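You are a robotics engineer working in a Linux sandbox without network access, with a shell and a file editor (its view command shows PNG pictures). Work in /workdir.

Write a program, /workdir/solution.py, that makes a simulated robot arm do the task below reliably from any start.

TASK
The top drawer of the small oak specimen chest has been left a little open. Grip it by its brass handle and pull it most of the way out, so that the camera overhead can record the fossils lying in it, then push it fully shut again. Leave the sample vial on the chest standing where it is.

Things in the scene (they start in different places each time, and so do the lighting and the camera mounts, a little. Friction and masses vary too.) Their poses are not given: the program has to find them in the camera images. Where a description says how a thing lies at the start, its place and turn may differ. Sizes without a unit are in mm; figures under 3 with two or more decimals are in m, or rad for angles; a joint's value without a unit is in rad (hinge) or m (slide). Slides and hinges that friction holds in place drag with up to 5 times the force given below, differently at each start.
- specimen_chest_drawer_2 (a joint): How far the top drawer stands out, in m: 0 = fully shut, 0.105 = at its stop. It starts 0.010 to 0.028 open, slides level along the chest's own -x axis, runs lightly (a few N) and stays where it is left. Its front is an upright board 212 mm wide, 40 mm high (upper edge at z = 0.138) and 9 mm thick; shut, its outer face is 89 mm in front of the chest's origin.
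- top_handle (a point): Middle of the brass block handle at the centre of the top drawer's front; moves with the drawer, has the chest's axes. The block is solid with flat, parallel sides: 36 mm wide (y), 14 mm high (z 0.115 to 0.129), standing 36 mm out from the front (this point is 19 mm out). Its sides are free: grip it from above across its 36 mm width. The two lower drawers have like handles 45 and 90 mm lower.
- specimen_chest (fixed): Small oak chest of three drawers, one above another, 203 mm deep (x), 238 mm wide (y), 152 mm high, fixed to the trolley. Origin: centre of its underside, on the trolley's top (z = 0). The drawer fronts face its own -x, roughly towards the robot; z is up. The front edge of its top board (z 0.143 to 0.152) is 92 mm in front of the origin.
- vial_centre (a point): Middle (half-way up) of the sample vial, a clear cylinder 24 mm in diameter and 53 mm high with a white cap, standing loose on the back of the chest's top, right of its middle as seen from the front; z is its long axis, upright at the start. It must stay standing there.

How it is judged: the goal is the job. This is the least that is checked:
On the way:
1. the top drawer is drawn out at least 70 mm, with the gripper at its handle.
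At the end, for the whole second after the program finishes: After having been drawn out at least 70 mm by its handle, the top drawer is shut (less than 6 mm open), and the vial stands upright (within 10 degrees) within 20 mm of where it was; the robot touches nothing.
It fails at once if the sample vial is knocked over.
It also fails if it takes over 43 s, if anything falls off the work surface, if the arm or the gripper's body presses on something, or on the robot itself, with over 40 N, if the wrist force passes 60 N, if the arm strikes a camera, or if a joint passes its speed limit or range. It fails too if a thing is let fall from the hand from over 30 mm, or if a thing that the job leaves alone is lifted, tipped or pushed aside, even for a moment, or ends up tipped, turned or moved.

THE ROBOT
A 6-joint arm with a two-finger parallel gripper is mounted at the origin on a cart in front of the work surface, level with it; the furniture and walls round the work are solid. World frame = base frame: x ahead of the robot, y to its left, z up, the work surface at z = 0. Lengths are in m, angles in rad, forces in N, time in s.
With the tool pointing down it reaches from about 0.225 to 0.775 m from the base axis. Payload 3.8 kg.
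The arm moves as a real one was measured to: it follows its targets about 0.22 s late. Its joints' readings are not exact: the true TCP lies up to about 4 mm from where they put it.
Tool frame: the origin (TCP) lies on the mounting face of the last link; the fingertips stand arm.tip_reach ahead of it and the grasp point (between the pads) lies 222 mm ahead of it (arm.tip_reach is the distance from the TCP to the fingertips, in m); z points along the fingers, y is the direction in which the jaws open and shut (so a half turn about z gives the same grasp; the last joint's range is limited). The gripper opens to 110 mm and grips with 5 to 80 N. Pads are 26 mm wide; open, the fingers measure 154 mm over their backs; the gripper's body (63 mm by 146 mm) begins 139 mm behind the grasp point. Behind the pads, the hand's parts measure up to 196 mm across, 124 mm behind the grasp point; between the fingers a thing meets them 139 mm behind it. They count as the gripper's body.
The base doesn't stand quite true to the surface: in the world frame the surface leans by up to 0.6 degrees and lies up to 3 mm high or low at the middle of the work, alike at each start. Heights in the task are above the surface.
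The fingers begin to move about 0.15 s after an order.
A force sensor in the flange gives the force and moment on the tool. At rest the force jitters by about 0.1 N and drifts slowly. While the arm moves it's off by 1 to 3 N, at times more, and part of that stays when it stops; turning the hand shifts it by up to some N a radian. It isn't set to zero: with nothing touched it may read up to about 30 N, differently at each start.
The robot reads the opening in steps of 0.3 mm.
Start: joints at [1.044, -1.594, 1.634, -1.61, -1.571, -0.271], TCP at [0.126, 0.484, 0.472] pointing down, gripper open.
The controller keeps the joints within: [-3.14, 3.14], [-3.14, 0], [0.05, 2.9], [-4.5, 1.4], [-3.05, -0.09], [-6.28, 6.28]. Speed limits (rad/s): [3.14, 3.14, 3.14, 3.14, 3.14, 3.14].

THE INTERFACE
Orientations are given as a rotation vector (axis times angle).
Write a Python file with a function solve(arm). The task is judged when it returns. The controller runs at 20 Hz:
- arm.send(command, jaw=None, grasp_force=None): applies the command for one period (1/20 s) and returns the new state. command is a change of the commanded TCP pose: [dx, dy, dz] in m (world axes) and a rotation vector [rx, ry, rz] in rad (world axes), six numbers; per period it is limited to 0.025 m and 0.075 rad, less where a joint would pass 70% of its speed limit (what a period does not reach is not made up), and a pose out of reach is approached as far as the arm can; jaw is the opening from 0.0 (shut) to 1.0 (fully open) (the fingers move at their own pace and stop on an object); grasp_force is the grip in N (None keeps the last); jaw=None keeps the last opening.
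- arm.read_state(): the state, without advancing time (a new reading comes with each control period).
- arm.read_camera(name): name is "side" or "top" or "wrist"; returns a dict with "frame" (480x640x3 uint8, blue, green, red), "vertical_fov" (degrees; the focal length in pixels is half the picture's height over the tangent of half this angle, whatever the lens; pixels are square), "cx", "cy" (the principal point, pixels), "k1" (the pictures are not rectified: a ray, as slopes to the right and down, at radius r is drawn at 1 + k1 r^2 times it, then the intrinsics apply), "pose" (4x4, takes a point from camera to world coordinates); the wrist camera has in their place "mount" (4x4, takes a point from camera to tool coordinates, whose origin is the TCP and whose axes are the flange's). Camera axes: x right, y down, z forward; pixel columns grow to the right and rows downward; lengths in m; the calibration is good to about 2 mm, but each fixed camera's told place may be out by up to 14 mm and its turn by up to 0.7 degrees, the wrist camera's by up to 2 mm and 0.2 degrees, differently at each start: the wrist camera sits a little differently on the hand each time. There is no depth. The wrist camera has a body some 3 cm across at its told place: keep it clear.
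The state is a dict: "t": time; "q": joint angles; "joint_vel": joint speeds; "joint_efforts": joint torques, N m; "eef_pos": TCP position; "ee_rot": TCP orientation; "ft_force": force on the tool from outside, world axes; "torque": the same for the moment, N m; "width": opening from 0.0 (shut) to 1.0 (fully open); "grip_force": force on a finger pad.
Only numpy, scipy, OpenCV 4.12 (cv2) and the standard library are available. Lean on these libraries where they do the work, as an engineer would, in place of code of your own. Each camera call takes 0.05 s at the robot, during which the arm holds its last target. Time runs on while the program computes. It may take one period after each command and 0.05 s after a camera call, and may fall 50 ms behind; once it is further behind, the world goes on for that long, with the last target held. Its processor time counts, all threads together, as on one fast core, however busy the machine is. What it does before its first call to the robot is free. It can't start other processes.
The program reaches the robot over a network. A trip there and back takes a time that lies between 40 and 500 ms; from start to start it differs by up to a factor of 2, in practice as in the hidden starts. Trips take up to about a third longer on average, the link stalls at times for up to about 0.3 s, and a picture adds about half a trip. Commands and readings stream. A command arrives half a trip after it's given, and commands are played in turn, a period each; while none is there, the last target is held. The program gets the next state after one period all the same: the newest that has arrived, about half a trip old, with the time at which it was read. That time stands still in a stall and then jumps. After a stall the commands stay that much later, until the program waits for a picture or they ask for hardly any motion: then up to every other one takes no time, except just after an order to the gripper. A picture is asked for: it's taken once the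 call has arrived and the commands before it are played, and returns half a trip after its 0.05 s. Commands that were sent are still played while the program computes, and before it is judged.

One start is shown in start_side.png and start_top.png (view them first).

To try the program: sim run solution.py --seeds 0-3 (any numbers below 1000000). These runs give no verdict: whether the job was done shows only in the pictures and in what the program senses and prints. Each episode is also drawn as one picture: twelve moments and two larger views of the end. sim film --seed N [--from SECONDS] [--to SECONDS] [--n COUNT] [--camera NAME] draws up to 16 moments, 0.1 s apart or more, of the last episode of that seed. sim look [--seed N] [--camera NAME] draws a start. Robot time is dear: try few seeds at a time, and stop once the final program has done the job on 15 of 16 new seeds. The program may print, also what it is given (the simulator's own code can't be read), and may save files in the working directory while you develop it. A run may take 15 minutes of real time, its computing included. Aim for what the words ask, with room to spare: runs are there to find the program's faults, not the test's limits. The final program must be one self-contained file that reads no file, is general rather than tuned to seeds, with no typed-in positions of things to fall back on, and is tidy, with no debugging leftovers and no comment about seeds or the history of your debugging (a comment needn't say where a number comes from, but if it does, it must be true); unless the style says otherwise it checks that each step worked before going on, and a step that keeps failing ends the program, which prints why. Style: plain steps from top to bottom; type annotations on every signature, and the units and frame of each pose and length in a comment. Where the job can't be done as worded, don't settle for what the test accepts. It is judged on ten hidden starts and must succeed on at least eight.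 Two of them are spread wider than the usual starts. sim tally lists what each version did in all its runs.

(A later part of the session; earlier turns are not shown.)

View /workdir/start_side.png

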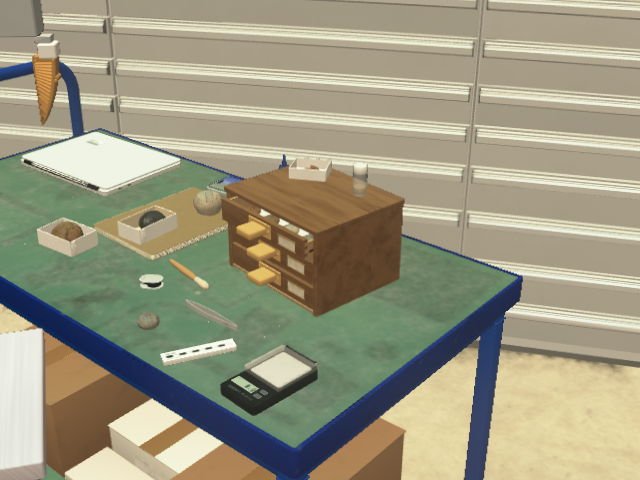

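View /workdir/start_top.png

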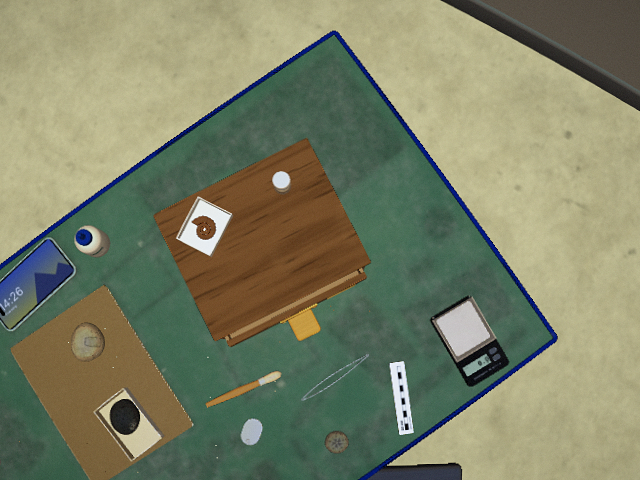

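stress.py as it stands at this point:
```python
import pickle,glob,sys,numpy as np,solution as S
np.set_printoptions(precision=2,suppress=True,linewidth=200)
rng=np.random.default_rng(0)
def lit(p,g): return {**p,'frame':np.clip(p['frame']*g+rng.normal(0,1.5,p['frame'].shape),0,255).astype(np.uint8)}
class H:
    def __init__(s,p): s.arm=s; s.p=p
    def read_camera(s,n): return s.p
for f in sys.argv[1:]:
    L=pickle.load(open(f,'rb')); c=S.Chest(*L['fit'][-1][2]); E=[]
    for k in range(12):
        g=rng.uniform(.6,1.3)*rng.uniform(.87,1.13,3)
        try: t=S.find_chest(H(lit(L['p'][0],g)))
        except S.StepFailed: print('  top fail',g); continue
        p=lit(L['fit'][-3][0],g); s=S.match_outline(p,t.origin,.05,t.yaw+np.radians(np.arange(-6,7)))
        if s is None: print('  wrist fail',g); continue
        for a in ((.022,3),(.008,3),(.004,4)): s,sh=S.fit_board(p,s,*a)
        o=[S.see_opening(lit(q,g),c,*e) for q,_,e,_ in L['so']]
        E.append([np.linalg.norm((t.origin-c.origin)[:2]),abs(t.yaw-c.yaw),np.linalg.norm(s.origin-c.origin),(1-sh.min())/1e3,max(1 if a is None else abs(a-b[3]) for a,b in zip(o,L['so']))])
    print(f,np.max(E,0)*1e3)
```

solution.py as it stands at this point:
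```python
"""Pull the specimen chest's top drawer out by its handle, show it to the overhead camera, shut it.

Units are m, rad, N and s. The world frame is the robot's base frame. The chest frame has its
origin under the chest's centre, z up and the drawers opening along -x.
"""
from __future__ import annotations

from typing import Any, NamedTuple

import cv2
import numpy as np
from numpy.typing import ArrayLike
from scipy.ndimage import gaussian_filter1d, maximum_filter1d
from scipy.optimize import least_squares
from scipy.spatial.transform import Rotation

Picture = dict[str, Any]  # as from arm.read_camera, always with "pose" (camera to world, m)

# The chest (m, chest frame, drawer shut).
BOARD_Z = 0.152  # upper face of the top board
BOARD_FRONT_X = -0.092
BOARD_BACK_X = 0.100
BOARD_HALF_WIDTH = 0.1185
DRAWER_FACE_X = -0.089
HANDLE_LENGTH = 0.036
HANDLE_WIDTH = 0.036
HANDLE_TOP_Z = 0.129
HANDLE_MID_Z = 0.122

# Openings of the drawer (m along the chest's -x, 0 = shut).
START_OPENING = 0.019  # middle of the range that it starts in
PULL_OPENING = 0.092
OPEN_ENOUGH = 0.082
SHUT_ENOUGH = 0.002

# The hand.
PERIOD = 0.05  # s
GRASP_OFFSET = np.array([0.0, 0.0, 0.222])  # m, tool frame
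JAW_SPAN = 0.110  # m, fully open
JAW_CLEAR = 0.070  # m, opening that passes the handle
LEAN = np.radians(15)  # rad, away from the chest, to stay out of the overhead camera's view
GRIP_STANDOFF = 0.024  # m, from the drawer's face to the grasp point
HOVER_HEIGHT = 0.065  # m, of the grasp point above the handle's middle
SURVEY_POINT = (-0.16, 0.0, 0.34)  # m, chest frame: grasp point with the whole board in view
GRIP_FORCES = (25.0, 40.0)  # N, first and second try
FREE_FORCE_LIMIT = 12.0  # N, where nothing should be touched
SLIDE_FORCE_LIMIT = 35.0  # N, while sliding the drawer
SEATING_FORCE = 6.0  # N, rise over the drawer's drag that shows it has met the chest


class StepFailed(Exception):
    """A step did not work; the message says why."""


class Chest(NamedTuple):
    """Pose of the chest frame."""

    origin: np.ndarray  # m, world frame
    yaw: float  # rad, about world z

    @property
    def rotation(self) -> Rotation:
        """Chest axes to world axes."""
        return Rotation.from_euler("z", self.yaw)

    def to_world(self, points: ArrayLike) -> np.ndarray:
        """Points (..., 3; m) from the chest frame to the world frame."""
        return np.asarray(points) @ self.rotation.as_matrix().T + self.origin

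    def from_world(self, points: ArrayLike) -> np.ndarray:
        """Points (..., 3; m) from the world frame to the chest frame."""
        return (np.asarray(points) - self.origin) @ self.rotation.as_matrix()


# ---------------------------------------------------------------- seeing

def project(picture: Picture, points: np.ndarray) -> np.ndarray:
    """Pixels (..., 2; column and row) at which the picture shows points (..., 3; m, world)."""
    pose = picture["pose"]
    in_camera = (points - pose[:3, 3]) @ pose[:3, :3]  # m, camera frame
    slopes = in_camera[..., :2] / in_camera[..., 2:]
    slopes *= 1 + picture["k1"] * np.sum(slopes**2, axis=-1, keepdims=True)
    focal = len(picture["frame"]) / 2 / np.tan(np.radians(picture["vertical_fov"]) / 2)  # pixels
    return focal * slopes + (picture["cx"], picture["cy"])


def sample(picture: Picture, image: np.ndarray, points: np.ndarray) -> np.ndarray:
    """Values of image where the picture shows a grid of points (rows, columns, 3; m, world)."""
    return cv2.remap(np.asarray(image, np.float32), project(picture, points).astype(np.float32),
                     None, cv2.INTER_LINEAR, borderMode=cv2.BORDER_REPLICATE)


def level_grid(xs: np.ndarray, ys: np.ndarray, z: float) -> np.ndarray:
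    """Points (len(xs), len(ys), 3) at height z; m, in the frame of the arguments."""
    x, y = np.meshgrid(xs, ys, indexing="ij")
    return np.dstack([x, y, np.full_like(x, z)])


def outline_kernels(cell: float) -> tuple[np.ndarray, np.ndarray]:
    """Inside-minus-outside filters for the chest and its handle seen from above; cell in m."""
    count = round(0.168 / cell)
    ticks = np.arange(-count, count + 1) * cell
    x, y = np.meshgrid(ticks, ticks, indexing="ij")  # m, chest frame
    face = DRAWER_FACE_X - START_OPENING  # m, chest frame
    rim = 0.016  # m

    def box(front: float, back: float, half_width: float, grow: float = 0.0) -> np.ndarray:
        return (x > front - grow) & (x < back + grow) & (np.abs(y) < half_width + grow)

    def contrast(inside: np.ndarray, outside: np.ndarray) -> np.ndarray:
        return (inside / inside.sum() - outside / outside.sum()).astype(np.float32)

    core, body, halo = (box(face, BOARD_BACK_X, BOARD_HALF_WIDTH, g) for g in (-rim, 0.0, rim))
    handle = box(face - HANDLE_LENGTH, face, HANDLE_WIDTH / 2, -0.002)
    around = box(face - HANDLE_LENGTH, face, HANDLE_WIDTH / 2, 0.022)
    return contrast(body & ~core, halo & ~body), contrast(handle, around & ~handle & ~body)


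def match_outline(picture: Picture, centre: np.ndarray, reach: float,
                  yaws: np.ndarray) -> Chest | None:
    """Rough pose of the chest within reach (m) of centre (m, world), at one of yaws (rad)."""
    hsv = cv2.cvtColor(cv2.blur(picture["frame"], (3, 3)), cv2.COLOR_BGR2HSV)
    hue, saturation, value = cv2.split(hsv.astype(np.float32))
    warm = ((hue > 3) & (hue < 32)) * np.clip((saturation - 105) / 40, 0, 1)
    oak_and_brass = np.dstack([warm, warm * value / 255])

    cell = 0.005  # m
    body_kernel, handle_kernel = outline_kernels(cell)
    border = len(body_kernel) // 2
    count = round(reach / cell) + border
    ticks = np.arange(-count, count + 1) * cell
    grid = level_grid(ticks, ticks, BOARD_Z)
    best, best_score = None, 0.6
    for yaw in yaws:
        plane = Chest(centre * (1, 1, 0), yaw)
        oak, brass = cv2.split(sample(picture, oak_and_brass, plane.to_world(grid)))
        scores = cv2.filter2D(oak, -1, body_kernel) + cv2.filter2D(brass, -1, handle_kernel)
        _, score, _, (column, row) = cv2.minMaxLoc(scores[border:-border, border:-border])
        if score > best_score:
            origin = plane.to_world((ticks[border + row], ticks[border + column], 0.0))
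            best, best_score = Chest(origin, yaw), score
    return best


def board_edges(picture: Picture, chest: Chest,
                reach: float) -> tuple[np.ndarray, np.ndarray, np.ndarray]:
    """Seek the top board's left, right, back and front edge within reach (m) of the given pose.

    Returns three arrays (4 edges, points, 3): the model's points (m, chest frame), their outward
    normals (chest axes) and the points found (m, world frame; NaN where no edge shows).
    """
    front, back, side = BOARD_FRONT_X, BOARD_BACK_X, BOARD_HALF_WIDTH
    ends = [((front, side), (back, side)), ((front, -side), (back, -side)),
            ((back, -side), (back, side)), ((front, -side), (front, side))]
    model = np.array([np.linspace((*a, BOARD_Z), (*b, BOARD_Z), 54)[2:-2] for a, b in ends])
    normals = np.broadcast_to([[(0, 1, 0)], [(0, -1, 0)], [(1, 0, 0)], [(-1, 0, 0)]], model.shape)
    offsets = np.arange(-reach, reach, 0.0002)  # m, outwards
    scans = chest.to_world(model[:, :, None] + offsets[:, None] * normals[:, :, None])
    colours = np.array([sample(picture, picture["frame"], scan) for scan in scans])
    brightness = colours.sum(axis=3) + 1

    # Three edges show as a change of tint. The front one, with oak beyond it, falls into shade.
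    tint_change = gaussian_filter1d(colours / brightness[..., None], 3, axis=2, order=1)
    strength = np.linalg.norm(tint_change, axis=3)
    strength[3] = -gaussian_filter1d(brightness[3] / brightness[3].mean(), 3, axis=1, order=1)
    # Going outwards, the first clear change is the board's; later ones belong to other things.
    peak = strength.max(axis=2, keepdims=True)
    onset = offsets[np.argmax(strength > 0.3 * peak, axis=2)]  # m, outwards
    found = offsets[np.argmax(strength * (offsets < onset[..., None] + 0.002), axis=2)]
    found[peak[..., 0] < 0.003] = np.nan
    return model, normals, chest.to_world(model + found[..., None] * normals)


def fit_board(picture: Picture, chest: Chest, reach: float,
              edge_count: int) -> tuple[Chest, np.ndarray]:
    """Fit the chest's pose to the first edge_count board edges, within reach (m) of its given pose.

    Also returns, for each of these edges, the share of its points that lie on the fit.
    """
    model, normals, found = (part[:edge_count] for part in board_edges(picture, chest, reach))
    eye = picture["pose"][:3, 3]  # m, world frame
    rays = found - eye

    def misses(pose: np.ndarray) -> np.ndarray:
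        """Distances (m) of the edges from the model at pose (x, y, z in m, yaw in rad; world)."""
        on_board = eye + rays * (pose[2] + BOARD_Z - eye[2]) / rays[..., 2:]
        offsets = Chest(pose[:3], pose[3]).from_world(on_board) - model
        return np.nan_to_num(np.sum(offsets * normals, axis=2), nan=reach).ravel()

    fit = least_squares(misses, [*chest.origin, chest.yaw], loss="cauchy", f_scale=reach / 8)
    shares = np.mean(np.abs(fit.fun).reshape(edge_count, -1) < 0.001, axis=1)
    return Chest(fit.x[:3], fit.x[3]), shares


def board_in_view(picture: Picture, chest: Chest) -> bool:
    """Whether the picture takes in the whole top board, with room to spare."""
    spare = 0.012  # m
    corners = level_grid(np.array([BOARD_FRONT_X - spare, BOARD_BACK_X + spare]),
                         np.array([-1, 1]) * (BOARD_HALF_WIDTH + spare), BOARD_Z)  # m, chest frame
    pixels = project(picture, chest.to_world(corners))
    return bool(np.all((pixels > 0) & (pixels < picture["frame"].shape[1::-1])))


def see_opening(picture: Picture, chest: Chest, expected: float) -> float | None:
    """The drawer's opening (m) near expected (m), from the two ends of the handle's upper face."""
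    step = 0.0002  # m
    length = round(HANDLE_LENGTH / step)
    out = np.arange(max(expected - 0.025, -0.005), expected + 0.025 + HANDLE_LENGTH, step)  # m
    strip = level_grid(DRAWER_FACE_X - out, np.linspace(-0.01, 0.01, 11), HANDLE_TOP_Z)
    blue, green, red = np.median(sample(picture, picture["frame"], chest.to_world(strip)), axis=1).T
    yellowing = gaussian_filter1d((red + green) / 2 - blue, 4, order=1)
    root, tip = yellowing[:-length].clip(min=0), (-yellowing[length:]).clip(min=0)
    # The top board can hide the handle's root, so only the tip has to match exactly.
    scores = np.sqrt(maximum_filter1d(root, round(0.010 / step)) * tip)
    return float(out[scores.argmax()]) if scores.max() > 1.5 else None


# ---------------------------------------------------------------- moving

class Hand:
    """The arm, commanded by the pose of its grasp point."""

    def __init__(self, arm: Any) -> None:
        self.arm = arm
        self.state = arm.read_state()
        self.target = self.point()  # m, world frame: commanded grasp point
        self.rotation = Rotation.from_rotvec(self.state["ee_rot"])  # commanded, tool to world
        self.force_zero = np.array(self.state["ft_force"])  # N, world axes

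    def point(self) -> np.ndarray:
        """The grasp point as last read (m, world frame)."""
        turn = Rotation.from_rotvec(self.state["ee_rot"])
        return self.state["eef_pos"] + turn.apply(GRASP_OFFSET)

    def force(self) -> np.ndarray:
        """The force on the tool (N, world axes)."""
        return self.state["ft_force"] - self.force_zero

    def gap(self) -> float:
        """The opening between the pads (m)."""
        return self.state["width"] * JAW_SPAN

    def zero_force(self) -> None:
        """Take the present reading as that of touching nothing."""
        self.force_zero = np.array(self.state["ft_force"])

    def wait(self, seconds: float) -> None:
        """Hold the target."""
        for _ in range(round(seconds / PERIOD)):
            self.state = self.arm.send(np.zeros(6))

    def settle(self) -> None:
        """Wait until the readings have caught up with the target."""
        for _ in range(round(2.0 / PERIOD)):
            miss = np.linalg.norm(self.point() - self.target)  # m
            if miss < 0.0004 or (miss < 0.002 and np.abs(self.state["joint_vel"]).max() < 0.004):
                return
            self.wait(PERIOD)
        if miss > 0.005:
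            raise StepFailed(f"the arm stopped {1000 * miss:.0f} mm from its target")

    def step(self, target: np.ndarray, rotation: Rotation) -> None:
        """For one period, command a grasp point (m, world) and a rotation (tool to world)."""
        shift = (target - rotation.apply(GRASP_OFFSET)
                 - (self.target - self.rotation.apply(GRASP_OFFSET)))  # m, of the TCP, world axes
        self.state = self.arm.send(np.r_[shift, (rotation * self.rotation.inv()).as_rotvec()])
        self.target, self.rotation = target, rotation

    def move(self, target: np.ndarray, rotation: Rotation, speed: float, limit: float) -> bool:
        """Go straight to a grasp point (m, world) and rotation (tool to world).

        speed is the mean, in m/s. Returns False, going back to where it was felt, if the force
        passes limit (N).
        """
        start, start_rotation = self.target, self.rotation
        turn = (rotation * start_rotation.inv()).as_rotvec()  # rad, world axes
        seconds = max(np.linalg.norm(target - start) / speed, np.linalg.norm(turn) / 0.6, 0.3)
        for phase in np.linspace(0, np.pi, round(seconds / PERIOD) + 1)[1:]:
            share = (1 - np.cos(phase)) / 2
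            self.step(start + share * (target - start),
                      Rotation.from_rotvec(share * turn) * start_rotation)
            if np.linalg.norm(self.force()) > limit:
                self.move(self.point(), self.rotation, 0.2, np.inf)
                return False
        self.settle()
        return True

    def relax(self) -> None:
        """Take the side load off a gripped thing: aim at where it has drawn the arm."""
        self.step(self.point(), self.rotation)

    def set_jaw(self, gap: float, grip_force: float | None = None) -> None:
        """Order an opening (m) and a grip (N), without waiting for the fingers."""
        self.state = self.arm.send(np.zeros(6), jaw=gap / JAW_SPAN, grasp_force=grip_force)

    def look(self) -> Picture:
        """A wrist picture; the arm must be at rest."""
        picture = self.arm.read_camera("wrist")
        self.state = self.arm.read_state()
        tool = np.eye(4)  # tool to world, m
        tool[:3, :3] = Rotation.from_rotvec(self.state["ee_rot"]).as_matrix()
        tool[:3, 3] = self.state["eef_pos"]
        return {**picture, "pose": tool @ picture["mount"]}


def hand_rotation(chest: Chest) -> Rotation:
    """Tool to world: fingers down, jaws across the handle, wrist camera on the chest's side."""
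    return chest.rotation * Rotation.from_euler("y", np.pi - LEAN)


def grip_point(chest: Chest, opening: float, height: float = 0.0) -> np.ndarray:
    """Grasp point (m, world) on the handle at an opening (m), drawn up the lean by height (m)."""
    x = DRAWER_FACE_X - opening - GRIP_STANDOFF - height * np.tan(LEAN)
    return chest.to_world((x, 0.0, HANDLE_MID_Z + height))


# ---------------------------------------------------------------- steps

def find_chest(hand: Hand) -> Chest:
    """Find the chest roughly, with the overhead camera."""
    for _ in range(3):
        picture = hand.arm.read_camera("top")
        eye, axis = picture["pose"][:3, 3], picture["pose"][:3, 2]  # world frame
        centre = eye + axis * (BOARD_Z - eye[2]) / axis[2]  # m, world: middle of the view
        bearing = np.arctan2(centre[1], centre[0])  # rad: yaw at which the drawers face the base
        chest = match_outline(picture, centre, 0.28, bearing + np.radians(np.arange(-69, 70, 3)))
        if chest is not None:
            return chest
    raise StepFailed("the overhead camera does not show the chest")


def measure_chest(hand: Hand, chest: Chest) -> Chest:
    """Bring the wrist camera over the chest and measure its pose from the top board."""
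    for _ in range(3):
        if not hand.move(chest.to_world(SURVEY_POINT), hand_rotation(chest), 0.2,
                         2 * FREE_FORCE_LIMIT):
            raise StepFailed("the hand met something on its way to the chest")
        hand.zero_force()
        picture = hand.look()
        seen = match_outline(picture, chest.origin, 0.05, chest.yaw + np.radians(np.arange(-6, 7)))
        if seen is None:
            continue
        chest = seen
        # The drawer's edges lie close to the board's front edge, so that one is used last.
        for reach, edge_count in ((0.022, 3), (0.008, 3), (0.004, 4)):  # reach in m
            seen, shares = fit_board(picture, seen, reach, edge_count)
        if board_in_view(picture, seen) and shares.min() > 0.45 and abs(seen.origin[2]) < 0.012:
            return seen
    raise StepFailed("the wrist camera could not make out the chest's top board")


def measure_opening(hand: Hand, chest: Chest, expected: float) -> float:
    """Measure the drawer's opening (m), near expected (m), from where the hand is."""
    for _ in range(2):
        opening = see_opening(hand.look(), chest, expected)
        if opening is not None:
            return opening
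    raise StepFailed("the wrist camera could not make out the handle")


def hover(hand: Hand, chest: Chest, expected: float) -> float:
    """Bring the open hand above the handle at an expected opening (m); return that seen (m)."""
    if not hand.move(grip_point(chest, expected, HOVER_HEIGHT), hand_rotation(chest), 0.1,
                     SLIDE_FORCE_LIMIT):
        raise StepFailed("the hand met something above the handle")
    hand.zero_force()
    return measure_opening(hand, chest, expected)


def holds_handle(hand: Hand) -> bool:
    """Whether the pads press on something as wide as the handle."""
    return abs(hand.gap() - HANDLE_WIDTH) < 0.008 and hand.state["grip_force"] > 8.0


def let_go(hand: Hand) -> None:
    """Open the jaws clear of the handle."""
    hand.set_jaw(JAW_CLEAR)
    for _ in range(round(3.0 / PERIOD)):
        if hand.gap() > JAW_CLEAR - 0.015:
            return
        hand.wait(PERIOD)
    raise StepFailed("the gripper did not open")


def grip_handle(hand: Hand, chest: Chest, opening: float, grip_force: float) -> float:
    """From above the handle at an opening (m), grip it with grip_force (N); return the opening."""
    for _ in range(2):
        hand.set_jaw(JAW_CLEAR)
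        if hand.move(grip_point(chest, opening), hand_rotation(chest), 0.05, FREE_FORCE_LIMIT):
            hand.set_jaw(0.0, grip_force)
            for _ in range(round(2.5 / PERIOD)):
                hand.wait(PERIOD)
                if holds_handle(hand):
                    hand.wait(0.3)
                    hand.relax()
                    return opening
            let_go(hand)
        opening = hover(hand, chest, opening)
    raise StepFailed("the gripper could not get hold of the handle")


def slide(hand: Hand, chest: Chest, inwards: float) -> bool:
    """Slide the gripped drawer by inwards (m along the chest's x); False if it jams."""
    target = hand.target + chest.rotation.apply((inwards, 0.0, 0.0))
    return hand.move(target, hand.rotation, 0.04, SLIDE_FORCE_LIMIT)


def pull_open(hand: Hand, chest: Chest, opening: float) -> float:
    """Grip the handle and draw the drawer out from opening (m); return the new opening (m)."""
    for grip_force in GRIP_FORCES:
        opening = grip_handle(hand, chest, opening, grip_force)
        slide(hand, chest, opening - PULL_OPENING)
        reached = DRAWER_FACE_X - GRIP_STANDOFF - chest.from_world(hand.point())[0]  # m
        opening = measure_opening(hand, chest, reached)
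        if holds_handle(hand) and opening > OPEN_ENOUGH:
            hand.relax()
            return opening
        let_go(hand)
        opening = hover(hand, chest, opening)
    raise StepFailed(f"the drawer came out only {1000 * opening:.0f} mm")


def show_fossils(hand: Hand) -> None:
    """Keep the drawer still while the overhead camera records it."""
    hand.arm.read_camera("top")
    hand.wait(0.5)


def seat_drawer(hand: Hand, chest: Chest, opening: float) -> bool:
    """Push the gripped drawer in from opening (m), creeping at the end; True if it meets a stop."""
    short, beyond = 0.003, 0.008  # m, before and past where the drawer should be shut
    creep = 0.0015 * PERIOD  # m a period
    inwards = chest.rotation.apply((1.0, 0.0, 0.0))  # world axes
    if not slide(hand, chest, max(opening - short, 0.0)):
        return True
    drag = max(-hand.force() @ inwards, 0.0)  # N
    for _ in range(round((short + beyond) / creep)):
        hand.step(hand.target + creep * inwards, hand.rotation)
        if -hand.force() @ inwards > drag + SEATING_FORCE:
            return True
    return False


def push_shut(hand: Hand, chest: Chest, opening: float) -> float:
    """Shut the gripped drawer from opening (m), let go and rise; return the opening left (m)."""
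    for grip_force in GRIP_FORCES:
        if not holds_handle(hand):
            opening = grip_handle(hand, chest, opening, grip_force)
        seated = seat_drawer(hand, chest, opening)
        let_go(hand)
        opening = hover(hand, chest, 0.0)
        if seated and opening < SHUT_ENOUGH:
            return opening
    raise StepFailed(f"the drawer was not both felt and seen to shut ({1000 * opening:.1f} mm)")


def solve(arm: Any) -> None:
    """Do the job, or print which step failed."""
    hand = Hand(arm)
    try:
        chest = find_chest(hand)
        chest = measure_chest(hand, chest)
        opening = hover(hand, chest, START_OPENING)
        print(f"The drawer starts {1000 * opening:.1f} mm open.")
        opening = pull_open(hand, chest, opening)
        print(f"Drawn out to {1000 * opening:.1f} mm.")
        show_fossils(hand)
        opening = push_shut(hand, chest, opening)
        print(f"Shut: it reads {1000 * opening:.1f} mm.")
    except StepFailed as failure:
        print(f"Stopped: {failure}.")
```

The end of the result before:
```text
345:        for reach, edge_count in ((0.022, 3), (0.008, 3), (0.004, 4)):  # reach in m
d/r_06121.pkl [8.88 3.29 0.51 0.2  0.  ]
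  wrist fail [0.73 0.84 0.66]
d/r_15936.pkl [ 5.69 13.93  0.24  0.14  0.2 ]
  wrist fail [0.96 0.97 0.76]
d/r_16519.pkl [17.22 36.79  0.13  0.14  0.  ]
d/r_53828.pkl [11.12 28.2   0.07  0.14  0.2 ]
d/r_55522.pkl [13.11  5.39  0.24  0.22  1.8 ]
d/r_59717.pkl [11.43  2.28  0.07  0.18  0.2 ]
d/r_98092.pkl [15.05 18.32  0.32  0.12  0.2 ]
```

```bash
cd /workdir; python3 - <<'E'
s=open('solution.py').read()
def r(a,b):
    global s
    assert s.count(a)==1,a
    s=s.replace(a,b)
r('''    warm = ((hue > 3) & (hue < 32)) * np.clip((saturation - 105) / 40, 0, 1)
''','''    warm = ((hue < 36) | (hue > 176)) * np.clip((saturation - 70) / 90, 0, 1)
''')
r("None, 0.6","None, 0.35")
open('solution.py','w').write(s)
E
sed -i 's/range(12)/range(30)/' stress.py; python3 stress.py d/r_*
```

```text
d/r_06121.pkl [8.88 3.29 0.54 0.2  0.  ]
d/r_15936.pkl [ 5.69 13.93  0.26  0.14  0.2 ]
d/r_16519.pkl [17.22 36.79  0.12  0.18  0.2 ]
d/r_53828.pkl [11.12 28.2   0.08  0.1   0.  ]
d/r_55522.pkl [13.11  5.39  0.23  0.22  1.8 ]
d/r_59717.pkl [11.43  2.28  0.18  0.18  0.2 ]
d/r_98092.pkl [15.05 18.32  0.35  0.12  0.2 ]
```

```bash
cd /workdir; cat > wide.py <<'E'
import pickle,glob,numpy as np,cv2,solution as S
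rng=np.random.default_rng(1)
class H:
    def __init__(s,p): s.arm=s; s.p=p
    def read_camera(s,n): return s.p
bad=n=0
for f in glob.glob('d/r_*'):
    p=pickle.load(open(f,'rb'))['p'][0]; c=S.find_chest(H(p))
    poly=np.array([(.104,.12),(.104,-.12),(-.115,-.12),(-.115,-.022),(-.15,-.022),(-.15,.022),(-.115,.022),(-.115,.12)]); poly=np.c_[poly,np.full(8,.152)]
    a=S.project(p,c.to_world(poly)); m=cv2.fillPoly(np.zeros((480,640),np.uint8),[np.int32(a)],255)
    bg=p['frame'].copy(); bg[cv2.dilate(m,np.ones((15,15)))>0]=np.median(bg[395:410,285:300].reshape(-1,3),0)
    for k in range(20):
        d=S.Chest(np.array([rng.uniform(.54,.74),rng.uniform(0,.35),0]),rng.uniform(-.3,.95))
        Hm,_=cv2.findHomography(a,S.project(p,d.to_world(poly)))
        I=np.where(cv2.warpPerspective(m,Hm,(640,480))[...,None]>127,cv2.warpPerspective(p['frame'],Hm,(640,480)),bg)
        e=S.find_chest(H({**p,'frame':I})); n+=1
        if np.linalg.norm(e.origin-d.origin)>.015 or abs(e.yaw-d.yaw)>.08: bad+=1; print(f,d,e)
print(bad,n)
E
python3 wide.py; sim run solution.py --seeds 100-107 | tee log3
```

```text
0 140
seed 100: ran (20.16 s, 0.24 s of it while the program computed)
  peaks (forces smoothed over 0.04 s; joint_speed as a share of its limit): {'wrist_N': 12.77, 'joint_speed': 0.22}
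  printed:
    The drawer starts 27.6 mm open.
    Drawn out to 91.5 mm.
    Shut: it reads 0.2 mm.
seed 101: ran (21.96 s, 0.23 s of it while the program computed)
  peaks (forces smoothed over 0.04 s; joint_speed as a share of its limit): {'wrist_N': 11.43, 'joint_speed': 0.27}
  printed:
    The drawer starts 15.0 mm open.
    Drawn out to 91.2 mm.
    Shut: it reads -0.2 mm.
seed 102: ran (20.72 s, 0.32 s of it while the program computed)
  peaks (forces smoothed over 0.04 s; joint_speed as a share of its limit): {'wrist_N': 13.53, 'joint_speed': 0.27}
  printed:
    The drawer starts 22.8 mm open.
    Drawn out to 91.2 mm.
    Shut: it reads 0.4 mm.
seed 103: ran (21.07 s, 0.29 s of it while the program computed)
  peaks (forces smoothed over 0.04 s; joint_speed as a share of its limit): {'wrist_N': 12.95, 'joint_speed': 0.27}
  printed:
    The drawer starts 25.6 mm open.
    Drawn out to 91.3 mm.
    Shut: it reads 0.2 mm.
seed 104: ran (21.07 s, 0.41 s of it while the program computed)
  peaks (forces smoothed over 0.04 s; joint_speed as a share of its limit): {'wrist_N': 12.82, 'joint_speed': 0.23}
  printed:
    The drawer starts 16.8 mm open.
    Drawn out to 91.4 mm.
    Shut: it reads -0.0 mm.
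seed 105: ran (21.52 s, 0.38 s of it while the program computed)
  peaks (forces smoothed over 0.04 s; joint_speed as a share of its limit): {'wrist_N': 15.73, 'joint_speed': 0.25}
  printed:
    The drawer starts 17.2 mm open.
    Drawn out to 91.0 mm.
    Shut: it reads -0.0 mm.
seed 106: ran (20.92 s, 0.25 s of it while the program computed)
  peaks (forces smoothed over 0.04 s; joint_speed as a share of its limit): {'wrist_N': 12.45, 'joint_speed': 0.22}
  printed:
    The drawer starts 27.2 mm open.
    Drawn out to 91.6 mm.
    Shut: it reads -0.0 mm.
seed 107: ran (21.43 s, 0.26 s of it while the program computed)
  peaks (forces smoothed over 0.04 s; joint_speed as a share of its limit): {'wrist_N': 13.37, 'joint_speed': 0.29}
  printed:
    The drawer starts 19.0 mm open.
    Drawn out to 91.2 mm.
    Shut: it reads -0.0 mm.
seed 100 drawn, picture: /workdir/pics/film_21_100.png
seed 101 drawn, picture: /workdir/pics/film_21_101.png
seed 102 drawn, picture: /workdir/pics/film_21_102.png
seed 103 drawn, picture: /workdir/pics/film_21_103.png
seed 104 drawn, picture: /workdir/pics/film_21_104.png
seed 105 drawn, picture: /workdir/pics/film_21_105.png
seed 106 drawn, picture: /workdir/pics/film_21_106.png
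seed 107 drawn, picture: /workdir/pics/film_21_107.png
8 run
```

```bash
cd /workdir; cat > mont.py <<'E'
import cv2,sys,numpy as np
T=[]
for f in sys.argv[1:]:
    I=cv2.imread(f); a=np.vstack([I[0:225,0:300],I[225:450,600:900]])
    t=np.hstack([a,I[675:1125,100:460],I[675:1125,700:1060]]); cv2.putText(t,f[-7:-4],(320,430),0,1,(255,255,255),2); T.append(t)
cv2.imwrite('m.png',np.vstack([np.hstack(T[k:k+2]) for k in range(0,len(T),2)]))
E
python3 mont.py $(grep -o '/workdir/pics.*' log3)
```

View /workdir/m.png

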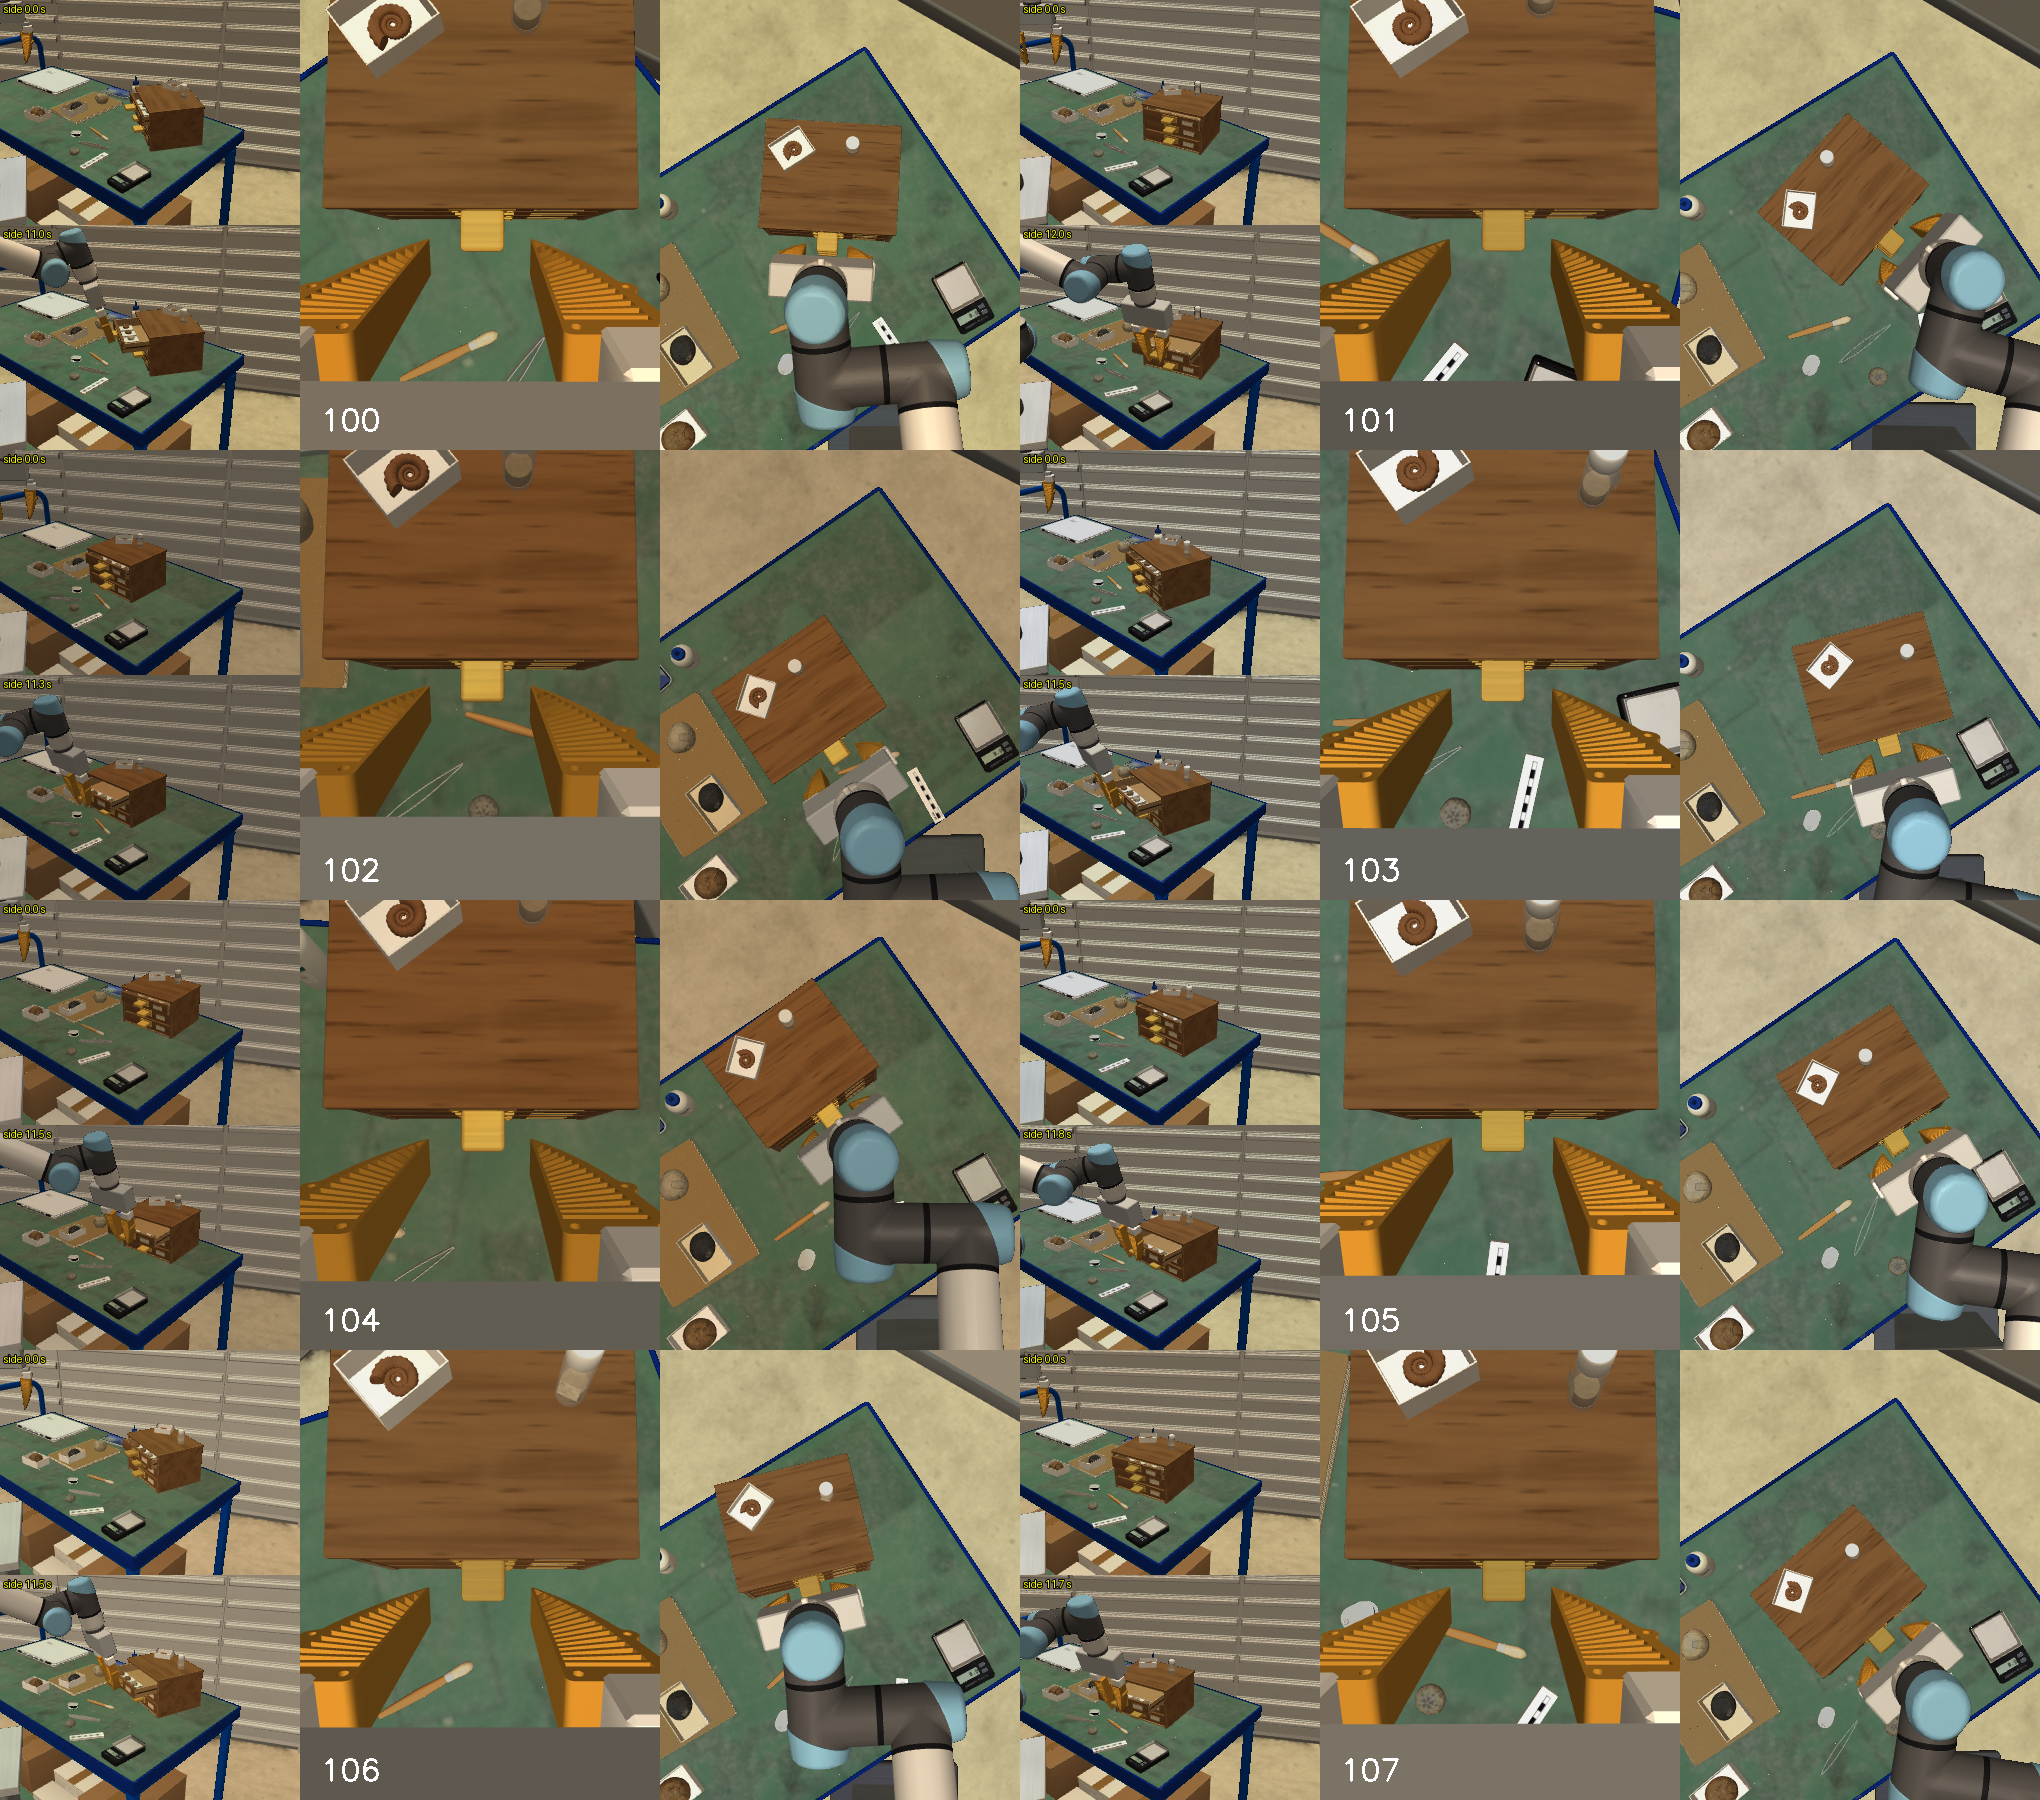

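```bash
cd /workdir; sim run solution.py --seeds 108-115 | tee log4 | grep -v drawn,; python3 mont.py $(grep -o '/workdir/pics.*' log4); f=$(sim film --seed 106 --from 10 --to 11.5 --n 4 --camera top | grep -o '/workdir/pics.*png'); cp $f m2.png; sim tally
```

View /workdir/m.png

View /workdir/m2.png

```text
seed 108: ran (21.18 s, 0.31 s of it while the program computed)
  peaks (forces smoothed over 0.04 s; joint_speed as a share of its limit): {'wrist_N': 12.46, 'joint_speed': 0.23}
  printed:
    The drawer starts 14.2 mm open.
    Drawn out to 91.4 mm.
    Shut: it reads -0.2 mm.
seed 109: ran (20.84 s, 0.15 s of it while the program computed)
  peaks (forces smoothed over 0.04 s; joint_speed as a share of its limit): {'wrist_N': 18.81, 'joint_speed': 0.23}
  printed:
    The drawer starts 20.8 mm open.
    Drawn out to 91.9 mm.
    Shut: it reads 0.2 mm.
seed 110: ran (21.64 s, 0.23 s of it while the program computed)
  peaks (forces smoothed over 0.04 s; joint_speed as a share of its limit): {'wrist_N': 13.85, 'joint_speed': 0.25}
  printed:
    The drawer starts 14.6 mm open.
    Drawn out to 91.6 mm.
    Shut: it reads 0.4 mm.
seed 111: ran (20.21 s, 0.29 s of it while the program computed)
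  peaks (forces smoothed over 0.04 s; joint_speed as a share of its limit): {'wrist_N': 12.52, 'joint_speed': 0.24}
  printed:
    The drawer starts 23.8 mm open.
    Drawn out to 91.5 mm.
    Shut: it reads 0.2 mm.
seed 112: ran (21.34 s, 0.26 s of it while the program computed)
  peaks (forces smoothed over 0.04 s; joint_speed as a share of its limit): {'wrist_N': 13.04, 'joint_speed': 0.23}
  printed:
    The drawer starts 11.6 mm open.
    Drawn out to 91.2 mm.
    Shut: it reads 0.2 mm.
seed 113: ran (21.79 s, 0.28 s of it while the program computed)
  peaks (forces smoothed over 0.04 s; joint_speed as a share of its limit): {'wrist_N': 12.2, 'joint_speed': 0.26}
  printed:
    The drawer starts 18.2 mm open.
    Drawn out to 90.8 mm.
    Shut: it reads -0.0 mm.
seed 114: ran (21.32 s, 0.3 s of it while the program computed)
  peaks (forces smoothed over 0.04 s; joint_speed as a share of its limit): {'wrist_N': 12.99, 'joint_speed': 0.31}
  printed:
    The drawer starts 20.8 mm open.
    Drawn out to 91.4 mm.
    Shut: it reads -0.0 mm.
seed 115: ran (6.48 s, 0.49 s of it while the program computed)
  peaks (forces smoothed over 0.04 s; joint_speed as a share of its limit): {'wrist_N': 0.9, 'joint_speed': 0.24}
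  printed:
    Stopped: the wrist camera could not make out the chest's top board.
8 run
version 1, probe.py: 1 runs, on seeds 1; peak wrist force 0 N, highest fall 0 mm, largest shift of a thing to be left alone 0 mm
version 2, probe.py: 2 runs, on seeds 2-3; peak wrist force 2 N, highest fall 0 mm, largest shift of a thing to be left alone 0 mm
version 3, dev.py: 1 runs, on seeds 2; peak wrist force 18 N, highest fall 0 mm, largest shift of a thing to be left alone 0 mm
version 4, dev.py: 6 runs, on seeds 3-8; peak wrist force 22 N, highest fall 0 mm, largest shift of a thing to be left alone 0 mm
version 5, dev.py: 3 runs, on seeds 4,6,8; peak wrist force 14 N, highest fall 0 mm, largest shift of a thing to be left alone 0 mm
version 6, solution.py as it stands: 16 runs, on seeds 100-115; peak wrist force 19 N, highest fall 0 mm, largest shift of a thing to be left alone 0 mm
```

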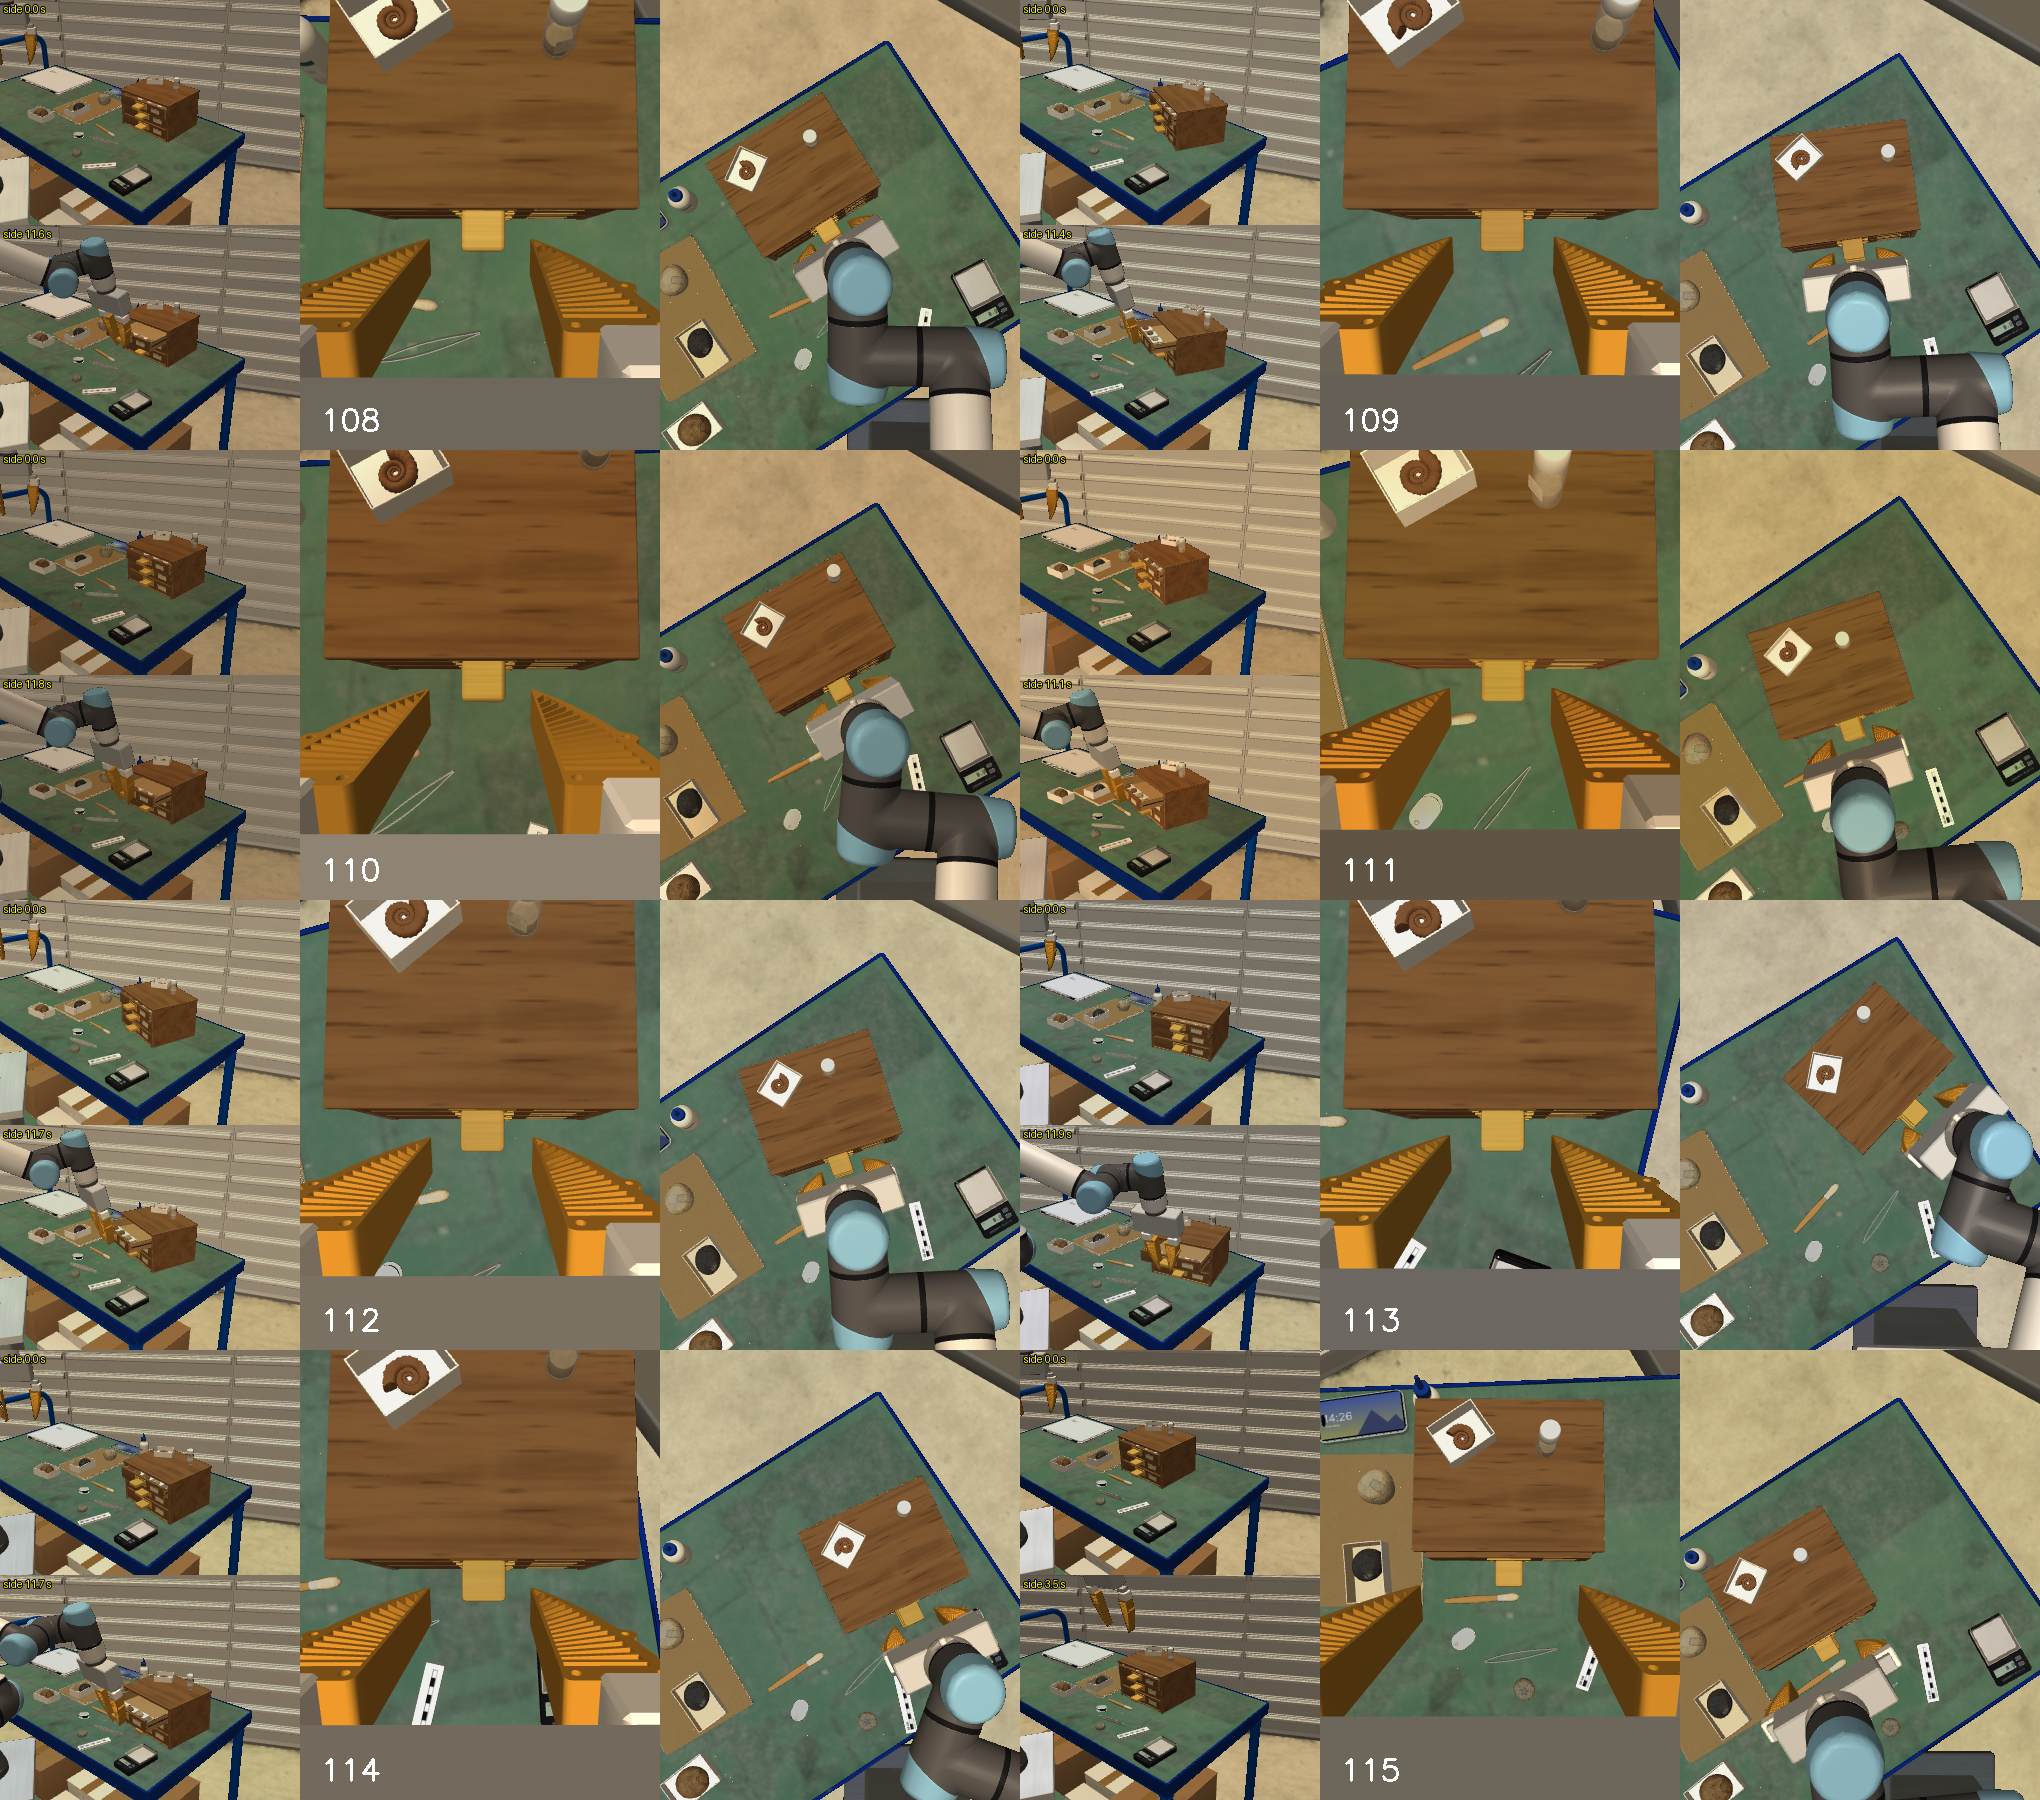

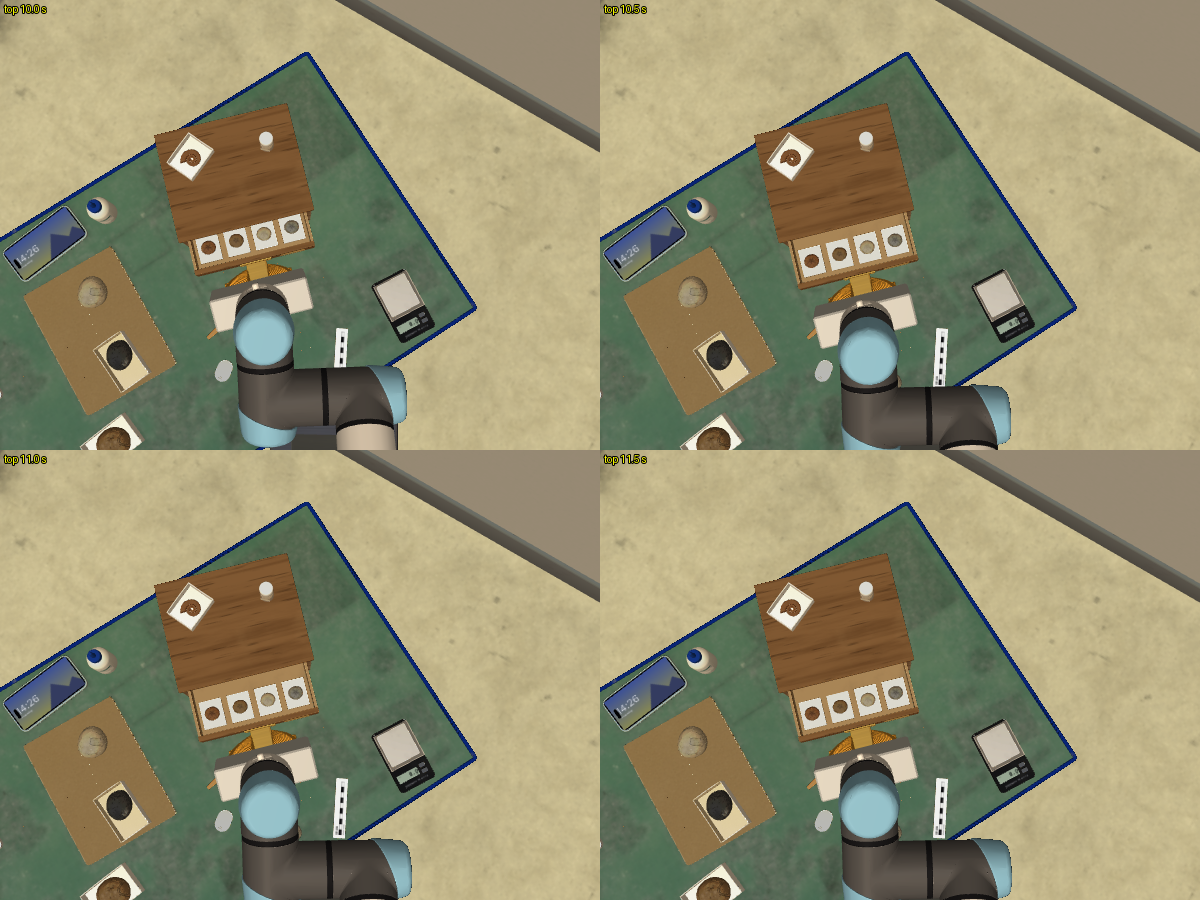

